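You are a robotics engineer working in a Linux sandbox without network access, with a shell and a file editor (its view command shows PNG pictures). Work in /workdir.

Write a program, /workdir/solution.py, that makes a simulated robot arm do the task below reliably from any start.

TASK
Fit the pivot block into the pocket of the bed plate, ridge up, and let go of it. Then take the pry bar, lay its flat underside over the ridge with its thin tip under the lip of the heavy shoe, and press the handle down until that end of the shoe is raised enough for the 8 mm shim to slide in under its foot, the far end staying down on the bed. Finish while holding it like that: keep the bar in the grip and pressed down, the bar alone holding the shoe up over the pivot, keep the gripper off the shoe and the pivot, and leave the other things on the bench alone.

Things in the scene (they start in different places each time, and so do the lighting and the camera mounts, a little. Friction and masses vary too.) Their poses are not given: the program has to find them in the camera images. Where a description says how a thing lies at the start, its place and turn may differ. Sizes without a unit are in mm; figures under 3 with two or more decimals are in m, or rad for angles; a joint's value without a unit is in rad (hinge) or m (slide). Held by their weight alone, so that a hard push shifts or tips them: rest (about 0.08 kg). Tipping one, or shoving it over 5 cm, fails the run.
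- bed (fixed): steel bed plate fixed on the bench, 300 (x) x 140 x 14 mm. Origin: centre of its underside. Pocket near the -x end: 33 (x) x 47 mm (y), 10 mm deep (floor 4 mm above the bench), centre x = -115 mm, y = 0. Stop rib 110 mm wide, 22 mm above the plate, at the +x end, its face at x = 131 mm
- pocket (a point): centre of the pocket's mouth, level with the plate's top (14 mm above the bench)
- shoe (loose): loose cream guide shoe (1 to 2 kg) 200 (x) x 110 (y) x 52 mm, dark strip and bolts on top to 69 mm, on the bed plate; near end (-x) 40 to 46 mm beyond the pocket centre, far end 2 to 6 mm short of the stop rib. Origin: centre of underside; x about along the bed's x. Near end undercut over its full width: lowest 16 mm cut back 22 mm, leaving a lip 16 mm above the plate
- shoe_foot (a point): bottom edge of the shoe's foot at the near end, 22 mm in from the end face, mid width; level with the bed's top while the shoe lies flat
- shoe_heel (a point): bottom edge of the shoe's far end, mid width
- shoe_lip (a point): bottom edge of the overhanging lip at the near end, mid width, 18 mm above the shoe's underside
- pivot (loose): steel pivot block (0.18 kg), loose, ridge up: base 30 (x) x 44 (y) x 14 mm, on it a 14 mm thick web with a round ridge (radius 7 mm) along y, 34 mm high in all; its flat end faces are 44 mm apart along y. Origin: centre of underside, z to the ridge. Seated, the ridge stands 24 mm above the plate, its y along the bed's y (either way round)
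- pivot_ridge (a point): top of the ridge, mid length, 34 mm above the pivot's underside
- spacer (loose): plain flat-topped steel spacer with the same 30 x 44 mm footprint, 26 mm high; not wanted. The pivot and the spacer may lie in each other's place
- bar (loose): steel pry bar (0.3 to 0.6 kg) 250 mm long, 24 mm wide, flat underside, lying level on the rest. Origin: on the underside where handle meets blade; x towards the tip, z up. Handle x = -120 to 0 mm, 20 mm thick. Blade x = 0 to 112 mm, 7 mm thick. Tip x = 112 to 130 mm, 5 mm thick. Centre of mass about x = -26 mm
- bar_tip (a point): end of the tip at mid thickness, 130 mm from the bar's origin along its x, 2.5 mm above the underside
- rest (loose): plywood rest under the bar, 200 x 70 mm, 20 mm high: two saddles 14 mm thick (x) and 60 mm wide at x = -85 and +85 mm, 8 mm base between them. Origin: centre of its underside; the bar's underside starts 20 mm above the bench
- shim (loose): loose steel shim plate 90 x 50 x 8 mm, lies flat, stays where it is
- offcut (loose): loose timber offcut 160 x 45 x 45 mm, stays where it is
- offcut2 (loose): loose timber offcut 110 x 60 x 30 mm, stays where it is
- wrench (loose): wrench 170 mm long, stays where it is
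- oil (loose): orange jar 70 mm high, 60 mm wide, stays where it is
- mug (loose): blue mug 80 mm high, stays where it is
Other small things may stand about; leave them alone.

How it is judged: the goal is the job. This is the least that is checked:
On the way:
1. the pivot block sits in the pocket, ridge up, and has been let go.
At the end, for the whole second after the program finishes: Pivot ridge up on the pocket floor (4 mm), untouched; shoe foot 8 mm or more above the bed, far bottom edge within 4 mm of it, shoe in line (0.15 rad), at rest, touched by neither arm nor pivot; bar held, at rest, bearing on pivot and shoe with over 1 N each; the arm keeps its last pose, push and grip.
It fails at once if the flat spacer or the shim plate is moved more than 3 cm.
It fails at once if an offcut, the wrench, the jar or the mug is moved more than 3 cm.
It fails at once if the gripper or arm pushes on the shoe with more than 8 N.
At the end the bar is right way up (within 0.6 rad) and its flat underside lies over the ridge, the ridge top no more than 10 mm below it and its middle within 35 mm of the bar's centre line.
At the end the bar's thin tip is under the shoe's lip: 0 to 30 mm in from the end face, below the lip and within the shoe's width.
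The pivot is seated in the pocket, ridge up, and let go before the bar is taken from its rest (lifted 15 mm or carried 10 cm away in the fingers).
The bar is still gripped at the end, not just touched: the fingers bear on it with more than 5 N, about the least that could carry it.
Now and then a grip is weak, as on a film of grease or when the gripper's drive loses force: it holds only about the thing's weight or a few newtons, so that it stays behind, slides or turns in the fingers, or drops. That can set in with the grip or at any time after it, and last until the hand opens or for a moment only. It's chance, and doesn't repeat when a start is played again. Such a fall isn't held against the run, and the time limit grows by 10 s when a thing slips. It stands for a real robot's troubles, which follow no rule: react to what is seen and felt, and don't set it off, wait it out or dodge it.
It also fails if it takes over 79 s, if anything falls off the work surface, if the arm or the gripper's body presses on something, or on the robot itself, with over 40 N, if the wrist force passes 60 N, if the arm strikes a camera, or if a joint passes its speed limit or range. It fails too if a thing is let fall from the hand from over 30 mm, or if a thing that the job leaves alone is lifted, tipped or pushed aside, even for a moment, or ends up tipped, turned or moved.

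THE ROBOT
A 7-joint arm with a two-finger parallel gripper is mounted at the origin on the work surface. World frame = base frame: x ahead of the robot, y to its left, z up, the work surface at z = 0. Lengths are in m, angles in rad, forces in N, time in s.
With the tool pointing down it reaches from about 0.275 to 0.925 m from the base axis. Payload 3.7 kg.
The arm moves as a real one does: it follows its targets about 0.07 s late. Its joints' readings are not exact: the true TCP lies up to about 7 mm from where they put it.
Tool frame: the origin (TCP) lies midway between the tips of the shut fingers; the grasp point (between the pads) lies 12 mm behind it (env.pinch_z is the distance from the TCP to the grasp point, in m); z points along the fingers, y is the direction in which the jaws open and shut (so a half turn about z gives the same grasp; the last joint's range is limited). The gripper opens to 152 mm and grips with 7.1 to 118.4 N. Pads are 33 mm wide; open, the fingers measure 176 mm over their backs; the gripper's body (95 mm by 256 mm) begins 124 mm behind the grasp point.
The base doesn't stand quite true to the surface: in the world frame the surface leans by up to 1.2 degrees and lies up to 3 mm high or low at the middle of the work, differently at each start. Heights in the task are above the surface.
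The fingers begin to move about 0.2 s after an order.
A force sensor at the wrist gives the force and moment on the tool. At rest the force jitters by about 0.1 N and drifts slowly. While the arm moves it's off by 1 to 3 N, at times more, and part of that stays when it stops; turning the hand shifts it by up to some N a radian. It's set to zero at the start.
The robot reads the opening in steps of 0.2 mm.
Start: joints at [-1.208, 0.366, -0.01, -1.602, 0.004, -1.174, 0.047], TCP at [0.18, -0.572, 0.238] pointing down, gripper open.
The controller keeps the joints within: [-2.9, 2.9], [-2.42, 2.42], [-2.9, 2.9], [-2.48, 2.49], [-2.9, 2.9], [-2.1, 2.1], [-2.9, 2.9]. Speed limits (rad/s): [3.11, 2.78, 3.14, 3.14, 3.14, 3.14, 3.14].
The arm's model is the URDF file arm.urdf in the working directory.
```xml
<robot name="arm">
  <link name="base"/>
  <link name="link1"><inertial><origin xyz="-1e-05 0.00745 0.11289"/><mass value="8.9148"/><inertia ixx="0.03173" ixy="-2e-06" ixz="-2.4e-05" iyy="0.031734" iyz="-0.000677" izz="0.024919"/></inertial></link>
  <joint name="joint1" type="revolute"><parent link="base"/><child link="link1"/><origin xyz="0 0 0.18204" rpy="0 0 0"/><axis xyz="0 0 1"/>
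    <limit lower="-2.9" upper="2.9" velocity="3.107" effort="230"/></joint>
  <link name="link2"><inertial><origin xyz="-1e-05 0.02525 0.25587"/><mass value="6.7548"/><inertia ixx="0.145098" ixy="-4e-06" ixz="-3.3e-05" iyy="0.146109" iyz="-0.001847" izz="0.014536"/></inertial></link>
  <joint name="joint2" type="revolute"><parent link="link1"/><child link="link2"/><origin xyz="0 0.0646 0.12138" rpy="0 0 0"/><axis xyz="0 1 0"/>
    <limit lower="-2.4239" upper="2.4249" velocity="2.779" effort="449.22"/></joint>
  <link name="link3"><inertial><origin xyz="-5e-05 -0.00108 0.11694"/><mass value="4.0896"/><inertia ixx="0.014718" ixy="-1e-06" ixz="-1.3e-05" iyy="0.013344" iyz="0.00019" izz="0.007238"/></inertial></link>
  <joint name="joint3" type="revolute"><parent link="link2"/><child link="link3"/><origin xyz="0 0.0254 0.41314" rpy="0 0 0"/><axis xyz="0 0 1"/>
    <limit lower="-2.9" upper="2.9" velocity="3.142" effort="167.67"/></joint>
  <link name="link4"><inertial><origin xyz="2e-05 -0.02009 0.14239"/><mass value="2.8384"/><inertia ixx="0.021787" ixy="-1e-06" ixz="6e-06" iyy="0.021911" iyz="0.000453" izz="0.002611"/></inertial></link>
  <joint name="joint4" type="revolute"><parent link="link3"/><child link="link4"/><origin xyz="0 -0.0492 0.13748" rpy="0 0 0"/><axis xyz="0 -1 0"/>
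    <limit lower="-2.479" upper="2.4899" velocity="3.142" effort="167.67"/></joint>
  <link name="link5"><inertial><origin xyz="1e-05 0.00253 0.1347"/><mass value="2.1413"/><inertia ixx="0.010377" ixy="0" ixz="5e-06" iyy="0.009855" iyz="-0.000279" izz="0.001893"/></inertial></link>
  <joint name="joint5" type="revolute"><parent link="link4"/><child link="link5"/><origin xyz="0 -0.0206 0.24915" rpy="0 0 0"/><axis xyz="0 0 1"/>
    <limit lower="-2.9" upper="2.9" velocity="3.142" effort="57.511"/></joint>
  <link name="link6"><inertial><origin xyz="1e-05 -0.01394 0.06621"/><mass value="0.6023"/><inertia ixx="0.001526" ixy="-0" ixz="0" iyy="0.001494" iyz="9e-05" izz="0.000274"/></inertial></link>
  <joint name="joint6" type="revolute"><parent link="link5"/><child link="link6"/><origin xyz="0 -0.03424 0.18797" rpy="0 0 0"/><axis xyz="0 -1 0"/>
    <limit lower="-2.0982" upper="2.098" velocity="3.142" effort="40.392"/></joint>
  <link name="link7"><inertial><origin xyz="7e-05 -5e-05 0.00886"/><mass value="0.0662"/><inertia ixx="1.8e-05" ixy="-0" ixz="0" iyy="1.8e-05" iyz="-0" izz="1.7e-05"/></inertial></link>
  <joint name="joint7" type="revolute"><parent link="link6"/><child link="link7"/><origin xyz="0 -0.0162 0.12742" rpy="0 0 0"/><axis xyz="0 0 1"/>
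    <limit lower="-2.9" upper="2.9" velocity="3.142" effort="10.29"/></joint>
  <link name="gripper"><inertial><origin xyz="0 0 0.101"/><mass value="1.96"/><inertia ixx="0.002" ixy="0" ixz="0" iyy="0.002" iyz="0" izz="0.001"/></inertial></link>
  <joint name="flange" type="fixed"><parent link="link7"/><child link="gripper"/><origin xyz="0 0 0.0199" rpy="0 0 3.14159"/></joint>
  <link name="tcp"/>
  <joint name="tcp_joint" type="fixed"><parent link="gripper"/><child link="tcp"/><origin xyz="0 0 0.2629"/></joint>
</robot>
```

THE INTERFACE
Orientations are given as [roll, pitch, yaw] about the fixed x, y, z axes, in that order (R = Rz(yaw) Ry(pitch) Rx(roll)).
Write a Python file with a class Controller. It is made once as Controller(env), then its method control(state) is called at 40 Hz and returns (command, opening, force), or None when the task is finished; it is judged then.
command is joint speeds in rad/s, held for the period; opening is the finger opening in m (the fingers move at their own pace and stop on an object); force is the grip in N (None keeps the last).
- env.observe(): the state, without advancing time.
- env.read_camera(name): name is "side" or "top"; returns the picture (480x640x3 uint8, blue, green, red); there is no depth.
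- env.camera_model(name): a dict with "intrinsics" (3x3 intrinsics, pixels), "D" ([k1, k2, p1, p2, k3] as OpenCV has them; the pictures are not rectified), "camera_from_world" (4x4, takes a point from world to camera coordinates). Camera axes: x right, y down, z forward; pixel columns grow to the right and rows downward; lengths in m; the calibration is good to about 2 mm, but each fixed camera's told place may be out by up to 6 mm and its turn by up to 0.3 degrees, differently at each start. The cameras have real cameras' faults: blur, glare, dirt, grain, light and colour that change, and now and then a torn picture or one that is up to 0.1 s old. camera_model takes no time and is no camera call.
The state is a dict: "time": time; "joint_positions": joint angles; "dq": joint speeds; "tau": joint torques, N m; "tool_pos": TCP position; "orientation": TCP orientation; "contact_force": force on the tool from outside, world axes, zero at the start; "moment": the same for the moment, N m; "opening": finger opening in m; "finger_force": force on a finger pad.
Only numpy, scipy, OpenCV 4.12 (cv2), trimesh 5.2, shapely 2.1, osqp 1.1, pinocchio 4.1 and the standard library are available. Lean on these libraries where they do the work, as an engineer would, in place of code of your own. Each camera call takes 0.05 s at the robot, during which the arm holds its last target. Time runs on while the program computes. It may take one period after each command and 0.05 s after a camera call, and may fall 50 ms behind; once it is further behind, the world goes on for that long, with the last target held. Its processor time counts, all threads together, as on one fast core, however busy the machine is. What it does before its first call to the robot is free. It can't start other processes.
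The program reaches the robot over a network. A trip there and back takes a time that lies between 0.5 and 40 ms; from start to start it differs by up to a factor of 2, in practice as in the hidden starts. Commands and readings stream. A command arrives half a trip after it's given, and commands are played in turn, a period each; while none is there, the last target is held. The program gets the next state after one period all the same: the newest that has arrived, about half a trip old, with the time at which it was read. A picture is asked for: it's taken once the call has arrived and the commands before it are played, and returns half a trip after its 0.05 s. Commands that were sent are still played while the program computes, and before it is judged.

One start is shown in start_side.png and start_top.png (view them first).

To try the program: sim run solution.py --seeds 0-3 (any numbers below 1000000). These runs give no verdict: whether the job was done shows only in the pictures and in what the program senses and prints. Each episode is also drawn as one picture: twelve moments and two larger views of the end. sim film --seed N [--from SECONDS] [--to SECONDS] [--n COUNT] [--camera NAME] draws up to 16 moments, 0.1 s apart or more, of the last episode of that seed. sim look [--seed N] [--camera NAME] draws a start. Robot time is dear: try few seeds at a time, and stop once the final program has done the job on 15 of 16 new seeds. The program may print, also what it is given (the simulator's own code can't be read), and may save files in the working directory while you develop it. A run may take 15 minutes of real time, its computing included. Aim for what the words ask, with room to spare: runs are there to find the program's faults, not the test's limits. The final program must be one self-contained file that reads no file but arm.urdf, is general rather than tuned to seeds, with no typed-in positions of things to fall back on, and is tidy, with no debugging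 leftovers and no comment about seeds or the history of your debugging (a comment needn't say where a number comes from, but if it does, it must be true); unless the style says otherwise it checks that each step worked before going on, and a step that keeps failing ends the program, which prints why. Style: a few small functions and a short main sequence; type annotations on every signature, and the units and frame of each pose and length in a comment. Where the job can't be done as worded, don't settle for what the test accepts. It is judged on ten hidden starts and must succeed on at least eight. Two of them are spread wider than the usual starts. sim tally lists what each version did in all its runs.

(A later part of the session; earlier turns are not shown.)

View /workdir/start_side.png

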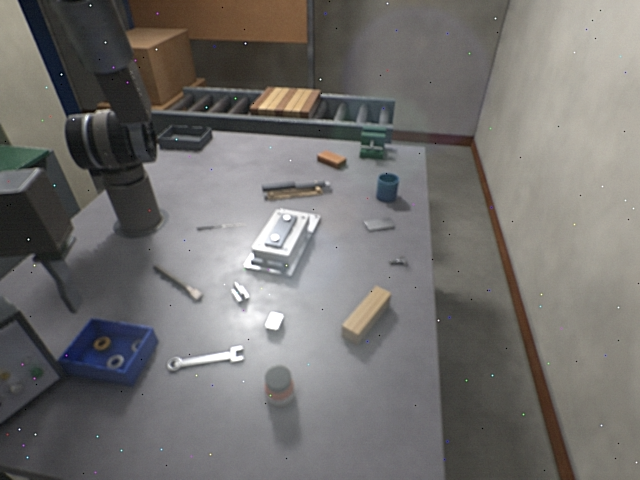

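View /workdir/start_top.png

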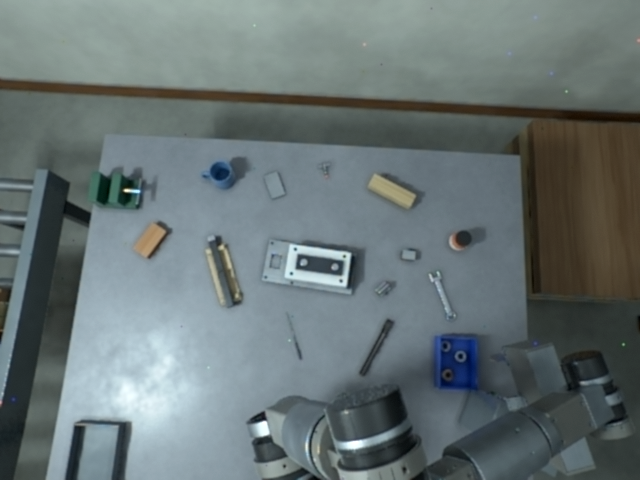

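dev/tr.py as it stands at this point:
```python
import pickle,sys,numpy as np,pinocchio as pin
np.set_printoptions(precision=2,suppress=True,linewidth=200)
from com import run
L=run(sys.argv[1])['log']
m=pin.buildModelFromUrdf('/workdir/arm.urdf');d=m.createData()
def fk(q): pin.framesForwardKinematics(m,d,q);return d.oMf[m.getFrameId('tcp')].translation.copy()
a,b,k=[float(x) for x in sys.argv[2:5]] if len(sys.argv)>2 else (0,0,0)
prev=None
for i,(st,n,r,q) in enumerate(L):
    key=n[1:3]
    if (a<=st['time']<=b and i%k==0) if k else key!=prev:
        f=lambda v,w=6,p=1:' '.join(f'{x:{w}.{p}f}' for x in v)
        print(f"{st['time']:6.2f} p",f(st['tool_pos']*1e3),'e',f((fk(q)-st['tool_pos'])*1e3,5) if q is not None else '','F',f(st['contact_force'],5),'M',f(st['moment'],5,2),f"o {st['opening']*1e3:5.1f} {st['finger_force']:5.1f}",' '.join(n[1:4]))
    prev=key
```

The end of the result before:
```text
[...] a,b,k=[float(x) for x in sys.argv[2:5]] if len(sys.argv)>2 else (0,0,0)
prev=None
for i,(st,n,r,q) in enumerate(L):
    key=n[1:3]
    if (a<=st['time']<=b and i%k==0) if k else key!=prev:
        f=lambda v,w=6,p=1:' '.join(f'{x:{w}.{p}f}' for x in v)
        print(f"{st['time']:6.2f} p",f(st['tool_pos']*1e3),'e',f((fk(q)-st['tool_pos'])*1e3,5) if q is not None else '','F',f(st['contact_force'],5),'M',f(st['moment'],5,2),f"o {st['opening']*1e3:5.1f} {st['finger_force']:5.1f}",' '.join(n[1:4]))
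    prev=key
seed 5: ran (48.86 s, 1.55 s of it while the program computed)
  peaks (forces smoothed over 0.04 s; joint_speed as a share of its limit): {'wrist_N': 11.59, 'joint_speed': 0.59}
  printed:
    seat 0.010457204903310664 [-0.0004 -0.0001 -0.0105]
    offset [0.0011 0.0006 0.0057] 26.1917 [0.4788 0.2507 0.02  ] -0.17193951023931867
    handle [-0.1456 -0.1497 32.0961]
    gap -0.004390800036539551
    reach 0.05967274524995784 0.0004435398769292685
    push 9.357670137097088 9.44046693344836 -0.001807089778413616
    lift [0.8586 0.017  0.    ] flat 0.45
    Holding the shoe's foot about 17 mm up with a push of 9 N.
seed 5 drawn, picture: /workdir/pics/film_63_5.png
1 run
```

```bash
cd /workdir && python3 dev/tr.py 5 | cut -c1-170
```

View /workdir/pics/film_63_5.png

```text
  0.00 p  180.0 -571.8  237.8 e  -0.0   0.0   0.1 F   0.0   0.0   0.0 M -0.00  0.00  0.01 o 152.5   0.0 persist:952 look:961 move:611
  0.50 p  180.8 -573.5  290.4 e  -0.8   1.7  -2.7 F   0.1   0.2   1.9 M -0.01 -0.01 -0.01 o 152.5   0.0 persist:952 look:962 wait:597
  0.65 p  180.6 -573.1  290.7 e  -0.6   1.3  -3.0 F   0.0   0.2   0.4 M -0.00 -0.01 -0.01 o 152.5   0.0 persist:952 fit_pivot:770 take_pivot:703
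 12.22 p  538.4 -281.5   15.6 e  -0.6   0.9  -0.6 F   0.0  -0.1  -1.9 M  0.03  0.03 -0.02 o  13.5  90.0 persist:952 fit_pivot:772 feel_pocket:732
 22.24 p  505.0   98.0   47.5 e  -1.5   0.5   1.0 F   0.3  -0.1  -0.4 M  0.50 -0.62 -0.04 o  13.5  90.0 persist:952 fit_pivot:773 seat_pivot:754
 26.19 p  501.6   98.1   27.2 e  -0.7  -0.7  -0.5 F  -0.3  -0.5   0.2 M -0.01 -0.01  0.02 o  24.0   0.0 persist:952 pry:923 take_bar:829
 31.92 p  450.5  256.3   24.1 e  -0.0   0.2   0.5 F  -0.4  -0.6  -4.3 M  0.03  0.04  0.03 o  23.5 109.7 persist:952 pry:926 lay_on_ridge:854
 37.54 p  520.9  226.2   95.4 e  -0.2  -0.2  -0.3 F   0.2  -0.7  -3.8 M -1.27  0.16 -0.03 o  23.5 109.7 persist:952 pry:927 slide_in:867
 41.17 p  517.0  192.5   79.9 e  -0.6   1.5   0.2 F   0.9   0.1  -2.3 M -1.41  0.16 -0.02 o  23.5 109.7 persist:952 pry:928 lift_shoe:906
 47.56 p  518.0  202.6   32.2 e  F  -1.5   0.8   6.1 M -0.28  0.67 -0.23 o  23.5 109.6
```

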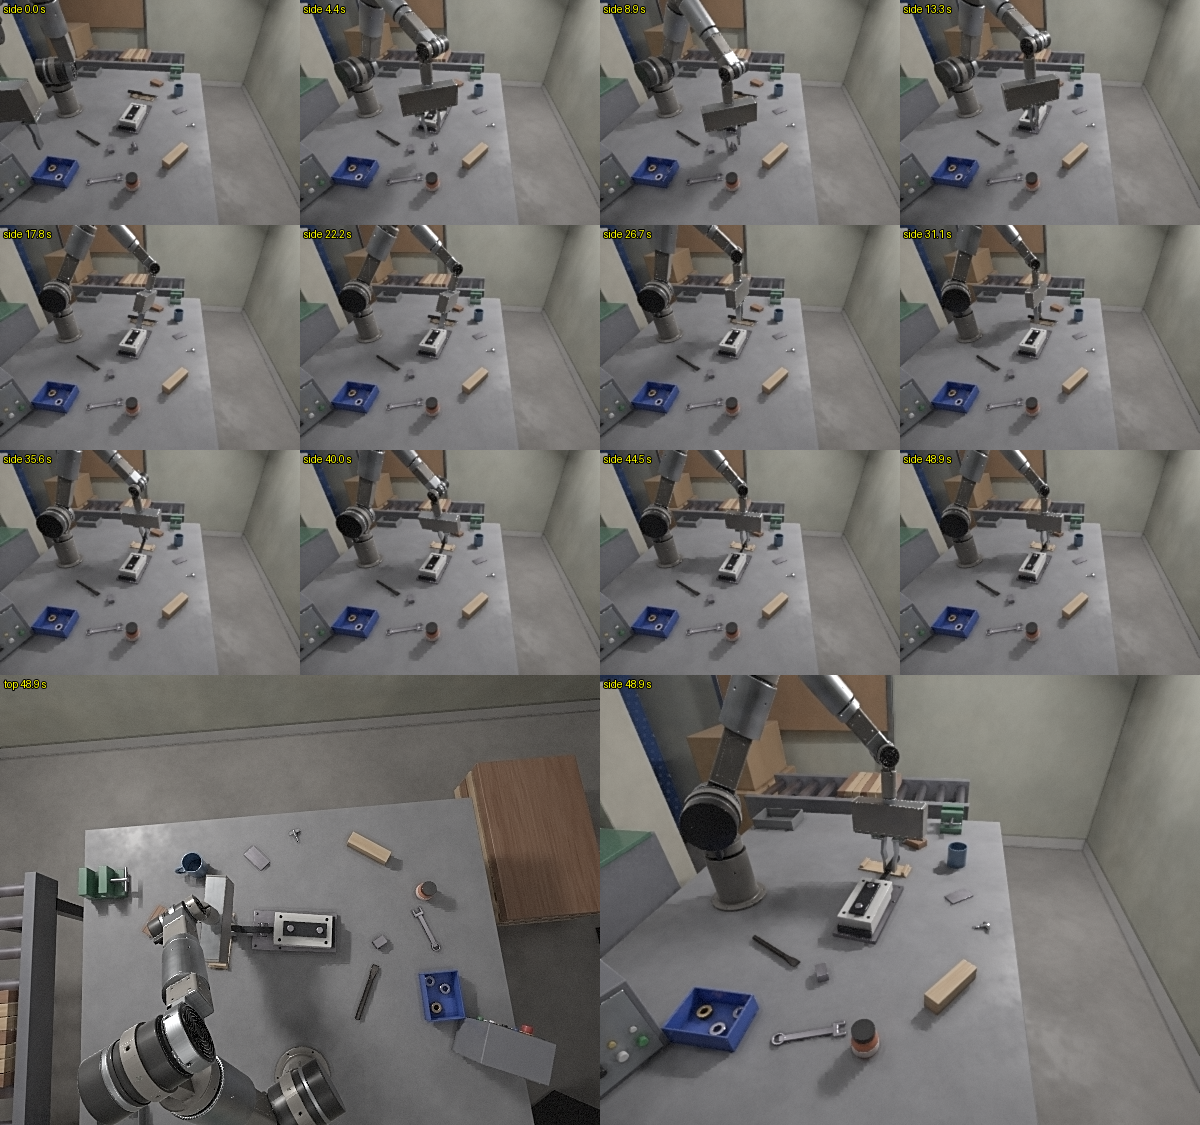

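```bash
cd /workdir && sed -i 's/key=n\[1:3\]/key=n[2:5]/; s/n\[1:4\]/n[2:6]/' dev/tr.py && python3 dev/tr.py 5 | grep -v "probe:.* step" | awk '{print}' | cut -c1-200 | python3 -c "
import sys,re
prev=None
for l in sys.stdin:
    n=l.split()[-4:]; n=[x for x in n if ':' in x and not x.startswith(('step','wait'))]
    k=n[:2]+[x for x in n[2:3] if x.startswith(('travel','rise'))]
    if k!=prev: print(l.rstrip())
    prev=k
"
```

```text
  0.00 p  180.0 -571.8  237.8 e  -0.0   0.0   0.1 F   0.0   0.0   0.0 M -0.00  0.00  0.01 o 152.5   0.0 look:961 move:611 step:591
  0.47 p  180.8 -573.5  289.4 e  -0.8   1.7  -1.6 F  -0.0   0.0   2.4 M -0.03  0.00 -0.01 o 152.5   0.0 look:961 move:615 step:591
  0.50 p  180.8 -573.5  290.4 e  -0.8   1.7  -2.7 F   0.1   0.2   1.9 M -0.01 -0.01 -0.01 o 152.5   0.0 look:962 wait:597 step:591
  0.65 p  180.6 -573.1  290.7 e  -0.6   1.3  -3.0 F   0.0   0.2   0.4 M -0.00 -0.01 -0.01 o 152.5   0.0 fit_pivot:770 take_pivot:703 travel:627 move:611
  4.17 p  539.8 -279.8  125.6 e  -0.6  -1.6   0.4 F   0.5   0.1   0.4 M  0.04 -0.08 -0.00 o  54.0   0.0 fit_pivot:770 take_pivot:703 travel:628 move:611
  4.82 p  538.6 -279.4   36.0 e   0.7  -2.1   2.0 F  -0.5   0.1  -2.7 M -0.01 -0.00 -0.01 o  54.0   0.0 fit_pivot:770 take_pivot:705 probe:637 wait:597
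  6.62 p  539.5 -281.1   28.5 e  -0.8  -0.2  -0.5 F   0.1  -0.3  -0.4 M  0.01 -0.01 -0.00 o  54.0   0.0 fit_pivot:770 take_pivot:706 fingers:663 step:591
  7.14 p  539.5 -281.1   28.5 e  -0.8  -0.2  -0.5 F   0.4  -0.4   2.3 M -0.02 -0.11 -0.02 o   9.8  10.1 fit_pivot:770 take_pivot:708 fingers:663 step:591
  7.79 p  539.5 -281.1   28.5 e  -0.7  -0.2  -0.5 F  -0.1  -0.5   0.2 M -0.00 -0.01 -0.00 o  54.0   0.0 fit_pivot:770 take_pivot:705 probe:637 wait:597
  9.29 p  538.9 -281.0   20.5 e  -0.6   0.1  -0.5 F   0.4  -0.1   0.0 M  0.07 -0.05 -0.01 o  54.0   0.0 fit_pivot:770 take_pivot:706 fingers:663 step:591
  9.79 p  538.9 -280.9   20.5 e  -0.7   0.0  -0.5 F   0.6  -0.2  -0.8 M -0.01 -0.07 -0.02 o  14.0  12.0 fit_pivot:770 take_pivot:711 fingers:663 step:591
 10.22 p  538.9 -280.9   20.5 e  -0.7   0.0  -0.5 F   0.3  -0.4   0.5 M  0.01 -0.04 -0.02 o  19.0   0.0 fit_pivot:770 take_pivot:712 touch:653 probe:637
 11.69 p  538.1 -281.3   12.8 e  -0.2   0.7   1.1 F  -0.4   1.4  11.7 M  0.61  0.02  0.01 o  19.0   5.7 fit_pivot:770 take_pivot:713 move:611 step:591
 11.87 p  537.3 -280.9   14.3 e   0.6   0.4   0.5 F  -0.1  -0.2   0.4 M  0.01 -0.01 -0.01 o  19.0   0.0 fit_pivot:770 take_pivot:714 grip:670 fingers:663
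 12.22 p  538.4 -281.5   15.6 e  -0.6   0.9  -0.6 F   0.0  -0.1  -1.9 M  0.03  0.03 -0.02 o  13.5  90.0 fit_pivot:772 feel_pocket:732 travel:626 rise:622
 12.94 p  539.7 -282.1  129.7 e  -1.8   1.5  -3.7 F   0.5  -0.5   0.1 M  0.01 -0.02 -0.00 o  13.5  90.0 fit_pivot:772 feel_pocket:732 travel:627 move:611
 14.24 p  526.4   93.7  126.5 e  -0.0  -1.2  -0.5 F  -0.1   0.5  -1.7 M  0.11  0.02  0.02 o  13.5  90.0 fit_pivot:772 feel_pocket:732 travel:628 move:611
 14.94 p  530.1   94.4   49.3 e   0.4   1.0   4.1 F   0.2   0.1  -4.6 M  0.61 -0.79  0.01 o  13.5  90.0 fit_pivot:772 feel_pocket:733 touch:653 probe:637
 16.79 p  530.7   94.8   43.5 e  -0.7   0.4   1.2 F   0.5  -0.2   2.8 M  0.43 -0.54 -0.01 o  13.5  90.0 fit_pivot:772 feel_pocket:735 move:611 step:591
 16.97 p  530.6   94.6   46.9 e  -0.7   0.6   0.6 F   0.5  -0.2  -0.9 M  0.50 -0.67  0.00 o  13.5  90.0 fit_pivot:772 feel_pocket:736 move:611 step:591
 17.42 p  488.0   93.9   49.2 e  -0.2  -0.7  -1.7 F  -2.7  -0.4  -1.0 M  0.52 -0.41 -0.05 o  13.5  90.0 fit_pivot:772 feel_pocket:737 probe:637 wait:597
 18.92 p  487.8   93.1   39.9 e  -0.5  -0.1  -0.4 F   0.2  -0.4  -1.7 M  0.52 -0.69  0.01 o  13.5  90.0 fit_pivot:772 feel_pocket:742 touch:653 probe:637
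 20.14 p  488.7  105.2   39.8 e  -0.5  -1.1  -0.6 F   0.2  -5.9   0.4 M -1.30 -0.60  0.34 o  13.5  90.0 fit_pivot:772 feel_pocket:743 move:611 step:591
 20.32 p  488.0  102.5   40.3 e   0.2  -1.4   0.2 F  -0.5  -0.2  -1.8 M  0.57 -0.58 -0.02 o  13.5  90.0 fit_pivot:772 feel_pocket:744 touch:653 probe:637
 22.02 p  506.6   98.1   40.7 e  -1.0   0.8  -0.5 F  -3.7   1.0   1.3 M  0.76  0.89 -0.31 o  13.5  90.0 fit_pivot:772 feel_pocket:745 move:611 step:591
 22.24 p  505.0   98.0   47.5 e  -1.5   0.5   1.0 F   0.3  -0.1  -0.4 M  0.50 -0.62 -0.04 o  13.5  90.0 fit_pivot:773 seat_pivot:754 move:611 step:591
 22.94 p  501.2   97.0   44.9 e   0.2   0.6  -2.7 F  -1.4  -1.3  -2.2 M -0.08  0.10  0.02 o  13.5  90.0 fit_pivot:773 seat_pivot:755 touch:653 probe:637
 25.72 p  501.4   98.0   25.6 e  -0.5  -0.6   1.1 F  -1.3  -1.0   7.7 M -0.04  0.21  0.02 o  13.5  90.0 fit_pivot:773 seat_pivot:759 fingers:663 step:591
 26.19 p  501.6   98.1   27.2 e  -0.7  -0.7  -0.5 F  -0.3  -0.5   0.2 M -0.01 -0.01  0.02 o  24.0   0.0 pry:923 take_bar:829 rise:622 move:611
 26.87 p  503.5   98.5  129.5 e  -2.6  -1.0  -3.5 F   0.5  -0.2   1.9 M  0.00 -0.03  0.01 o  24.0   0.0 pry:923 take_bar:832 travel:627 move:611
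 27.74 p  449.3  258.5  106.4 e   1.1  -2.2   0.6 F  -0.8   0.5  -0.2 M  0.14  0.04  0.00 o   0.5   0.0 pry:923 take_bar:832 travel:628 move:611
 28.24 p  448.7  257.9   55.3 e   1.7  -1.6   1.5 F  -0.5  -0.4  -2.3 M  0.00  0.04  0.03 o   0.5   0.0 pry:923 take_bar:833 touch:653 probe:637
 29.99 p  450.5  256.5   47.6 e  -0.5  -0.8   1.1 F  -2.7   0.2  15.2 M  0.31  0.63  0.05 o   0.5   7.6 pry:923 take_bar:844 move:611 step:591
 30.17 p  449.9  256.1   49.8 e   0.1  -0.4   0.8 F  -0.1  -1.0   0.0 M -0.02  0.00  0.02 o   0.5   0.0 pry:923 take_bar:845 fingers:663 step:591
 30.79 p  450.4  256.4   51.0 e  -0.4  -0.7  -0.5 F   0.0  -0.4  -0.2 M  0.02 -0.02  0.01 o  49.8   0.0 pry:923 take_bar:846 move:611 step:591
 31.17 p  450.0  256.2   24.0 e   0.5   0.3   0.6 F  -0.8  -0.7  -1.7 M  0.03  0.06  0.01 o  50.0   0.0 pry:923 take_bar:848 fingers:663 step:591
 31.62 p  449.8  255.8   22.4 e   0.7   0.7   2.2 F  -0.6  -0.3  -2.0 M  0.15  0.00  0.06 o  24.0  14.9 pry:923 take_bar:849 grip:670 fingers:663
 31.92 p  450.5  256.3   24.1 e  -0.0   0.2   0.5 F  -0.4  -0.6  -4.3 M  0.03  0.04  0.03 o  23.5 109.7 pry:926 lay_on_ridge:854 travel:626 rise:622
 32.54 p  452.6  257.2  110.0 e  -2.1  -0.7  -3.0 F   0.3  -0.3  -1.4 M  0.06 -0.04  0.01 o  23.5 109.7 pry:926 lay_on_ridge:854 travel:627 move:611
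 34.09 p  520.1  222.9  107.4 e  -0.0  -0.8  -0.4 F   0.4   0.1  -4.1 M  0.09 -0.07 -0.00 o  23.5 109.7 pry:926 lay_on_ridge:854 travel:628 move:611
 34.89 p  521.2  217.8  106.8 e  -1.2   2.8   0.6 F   0.7  -2.0  -3.9 M -1.45  0.06 -0.07 o  23.5 109.7 pry:926 lay_on_ridge:856 touch:653 probe:637
 37.37 p  520.8  226.5   94.1 e  -0.1  -0.4   1.1 F  -0.3  -1.5  -0.9 M -1.81  0.38 -0.01 o  23.5 109.7 pry:926 lay_on_ridge:861 move:611 step:591
 37.54 p  520.9  226.2   95.4 e  -0.2  -0.2  -0.3 F   0.2  -0.7  -3.8 M -1.27  0.16 -0.03 o  23.5 109.7 pry:927 slide_in:867 touch:653 probe:637
 40.97 p  515.5  187.1   77.7 e  -0.8   1.7   0.0 F  -0.5  -1.5  -0.6 M -1.40  0.30  0.03 o  23.5 109.7 pry:927 slide_in:874 move:611 step:591
 41.17 p  517.0  192.5   79.9 e  -0.6   1.5   0.2 F   0.9   0.1  -2.3 M -1.41  0.16 -0.02 o  23.5 109.7 pry:928 lift_shoe:906 wait:597 step:591
 41.42 p  517.3  194.0   80.9 e  -0.9  -0.0  -0.8 F   0.6  -0.5  -3.4 M -1.36  0.13 -0.04 o  23.5 109.7 pry:928 lift_shoe:908 press_handle:892 bear:883
 47.04 p  518.0  202.6   32.2 e  -0.6  -0.8  -0.8 F  -1.6   0.7   6.2 M -0.27  0.65 -0.23 o  23.5 109.6 pry:928 lift_shoe:910 wait:597 step:591
 47.56 p  518.0  202.6   32.2 e  F  -1.5   0.8   6.1 M -0.28  0.67 -0.23 o  23.5 109.6
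```

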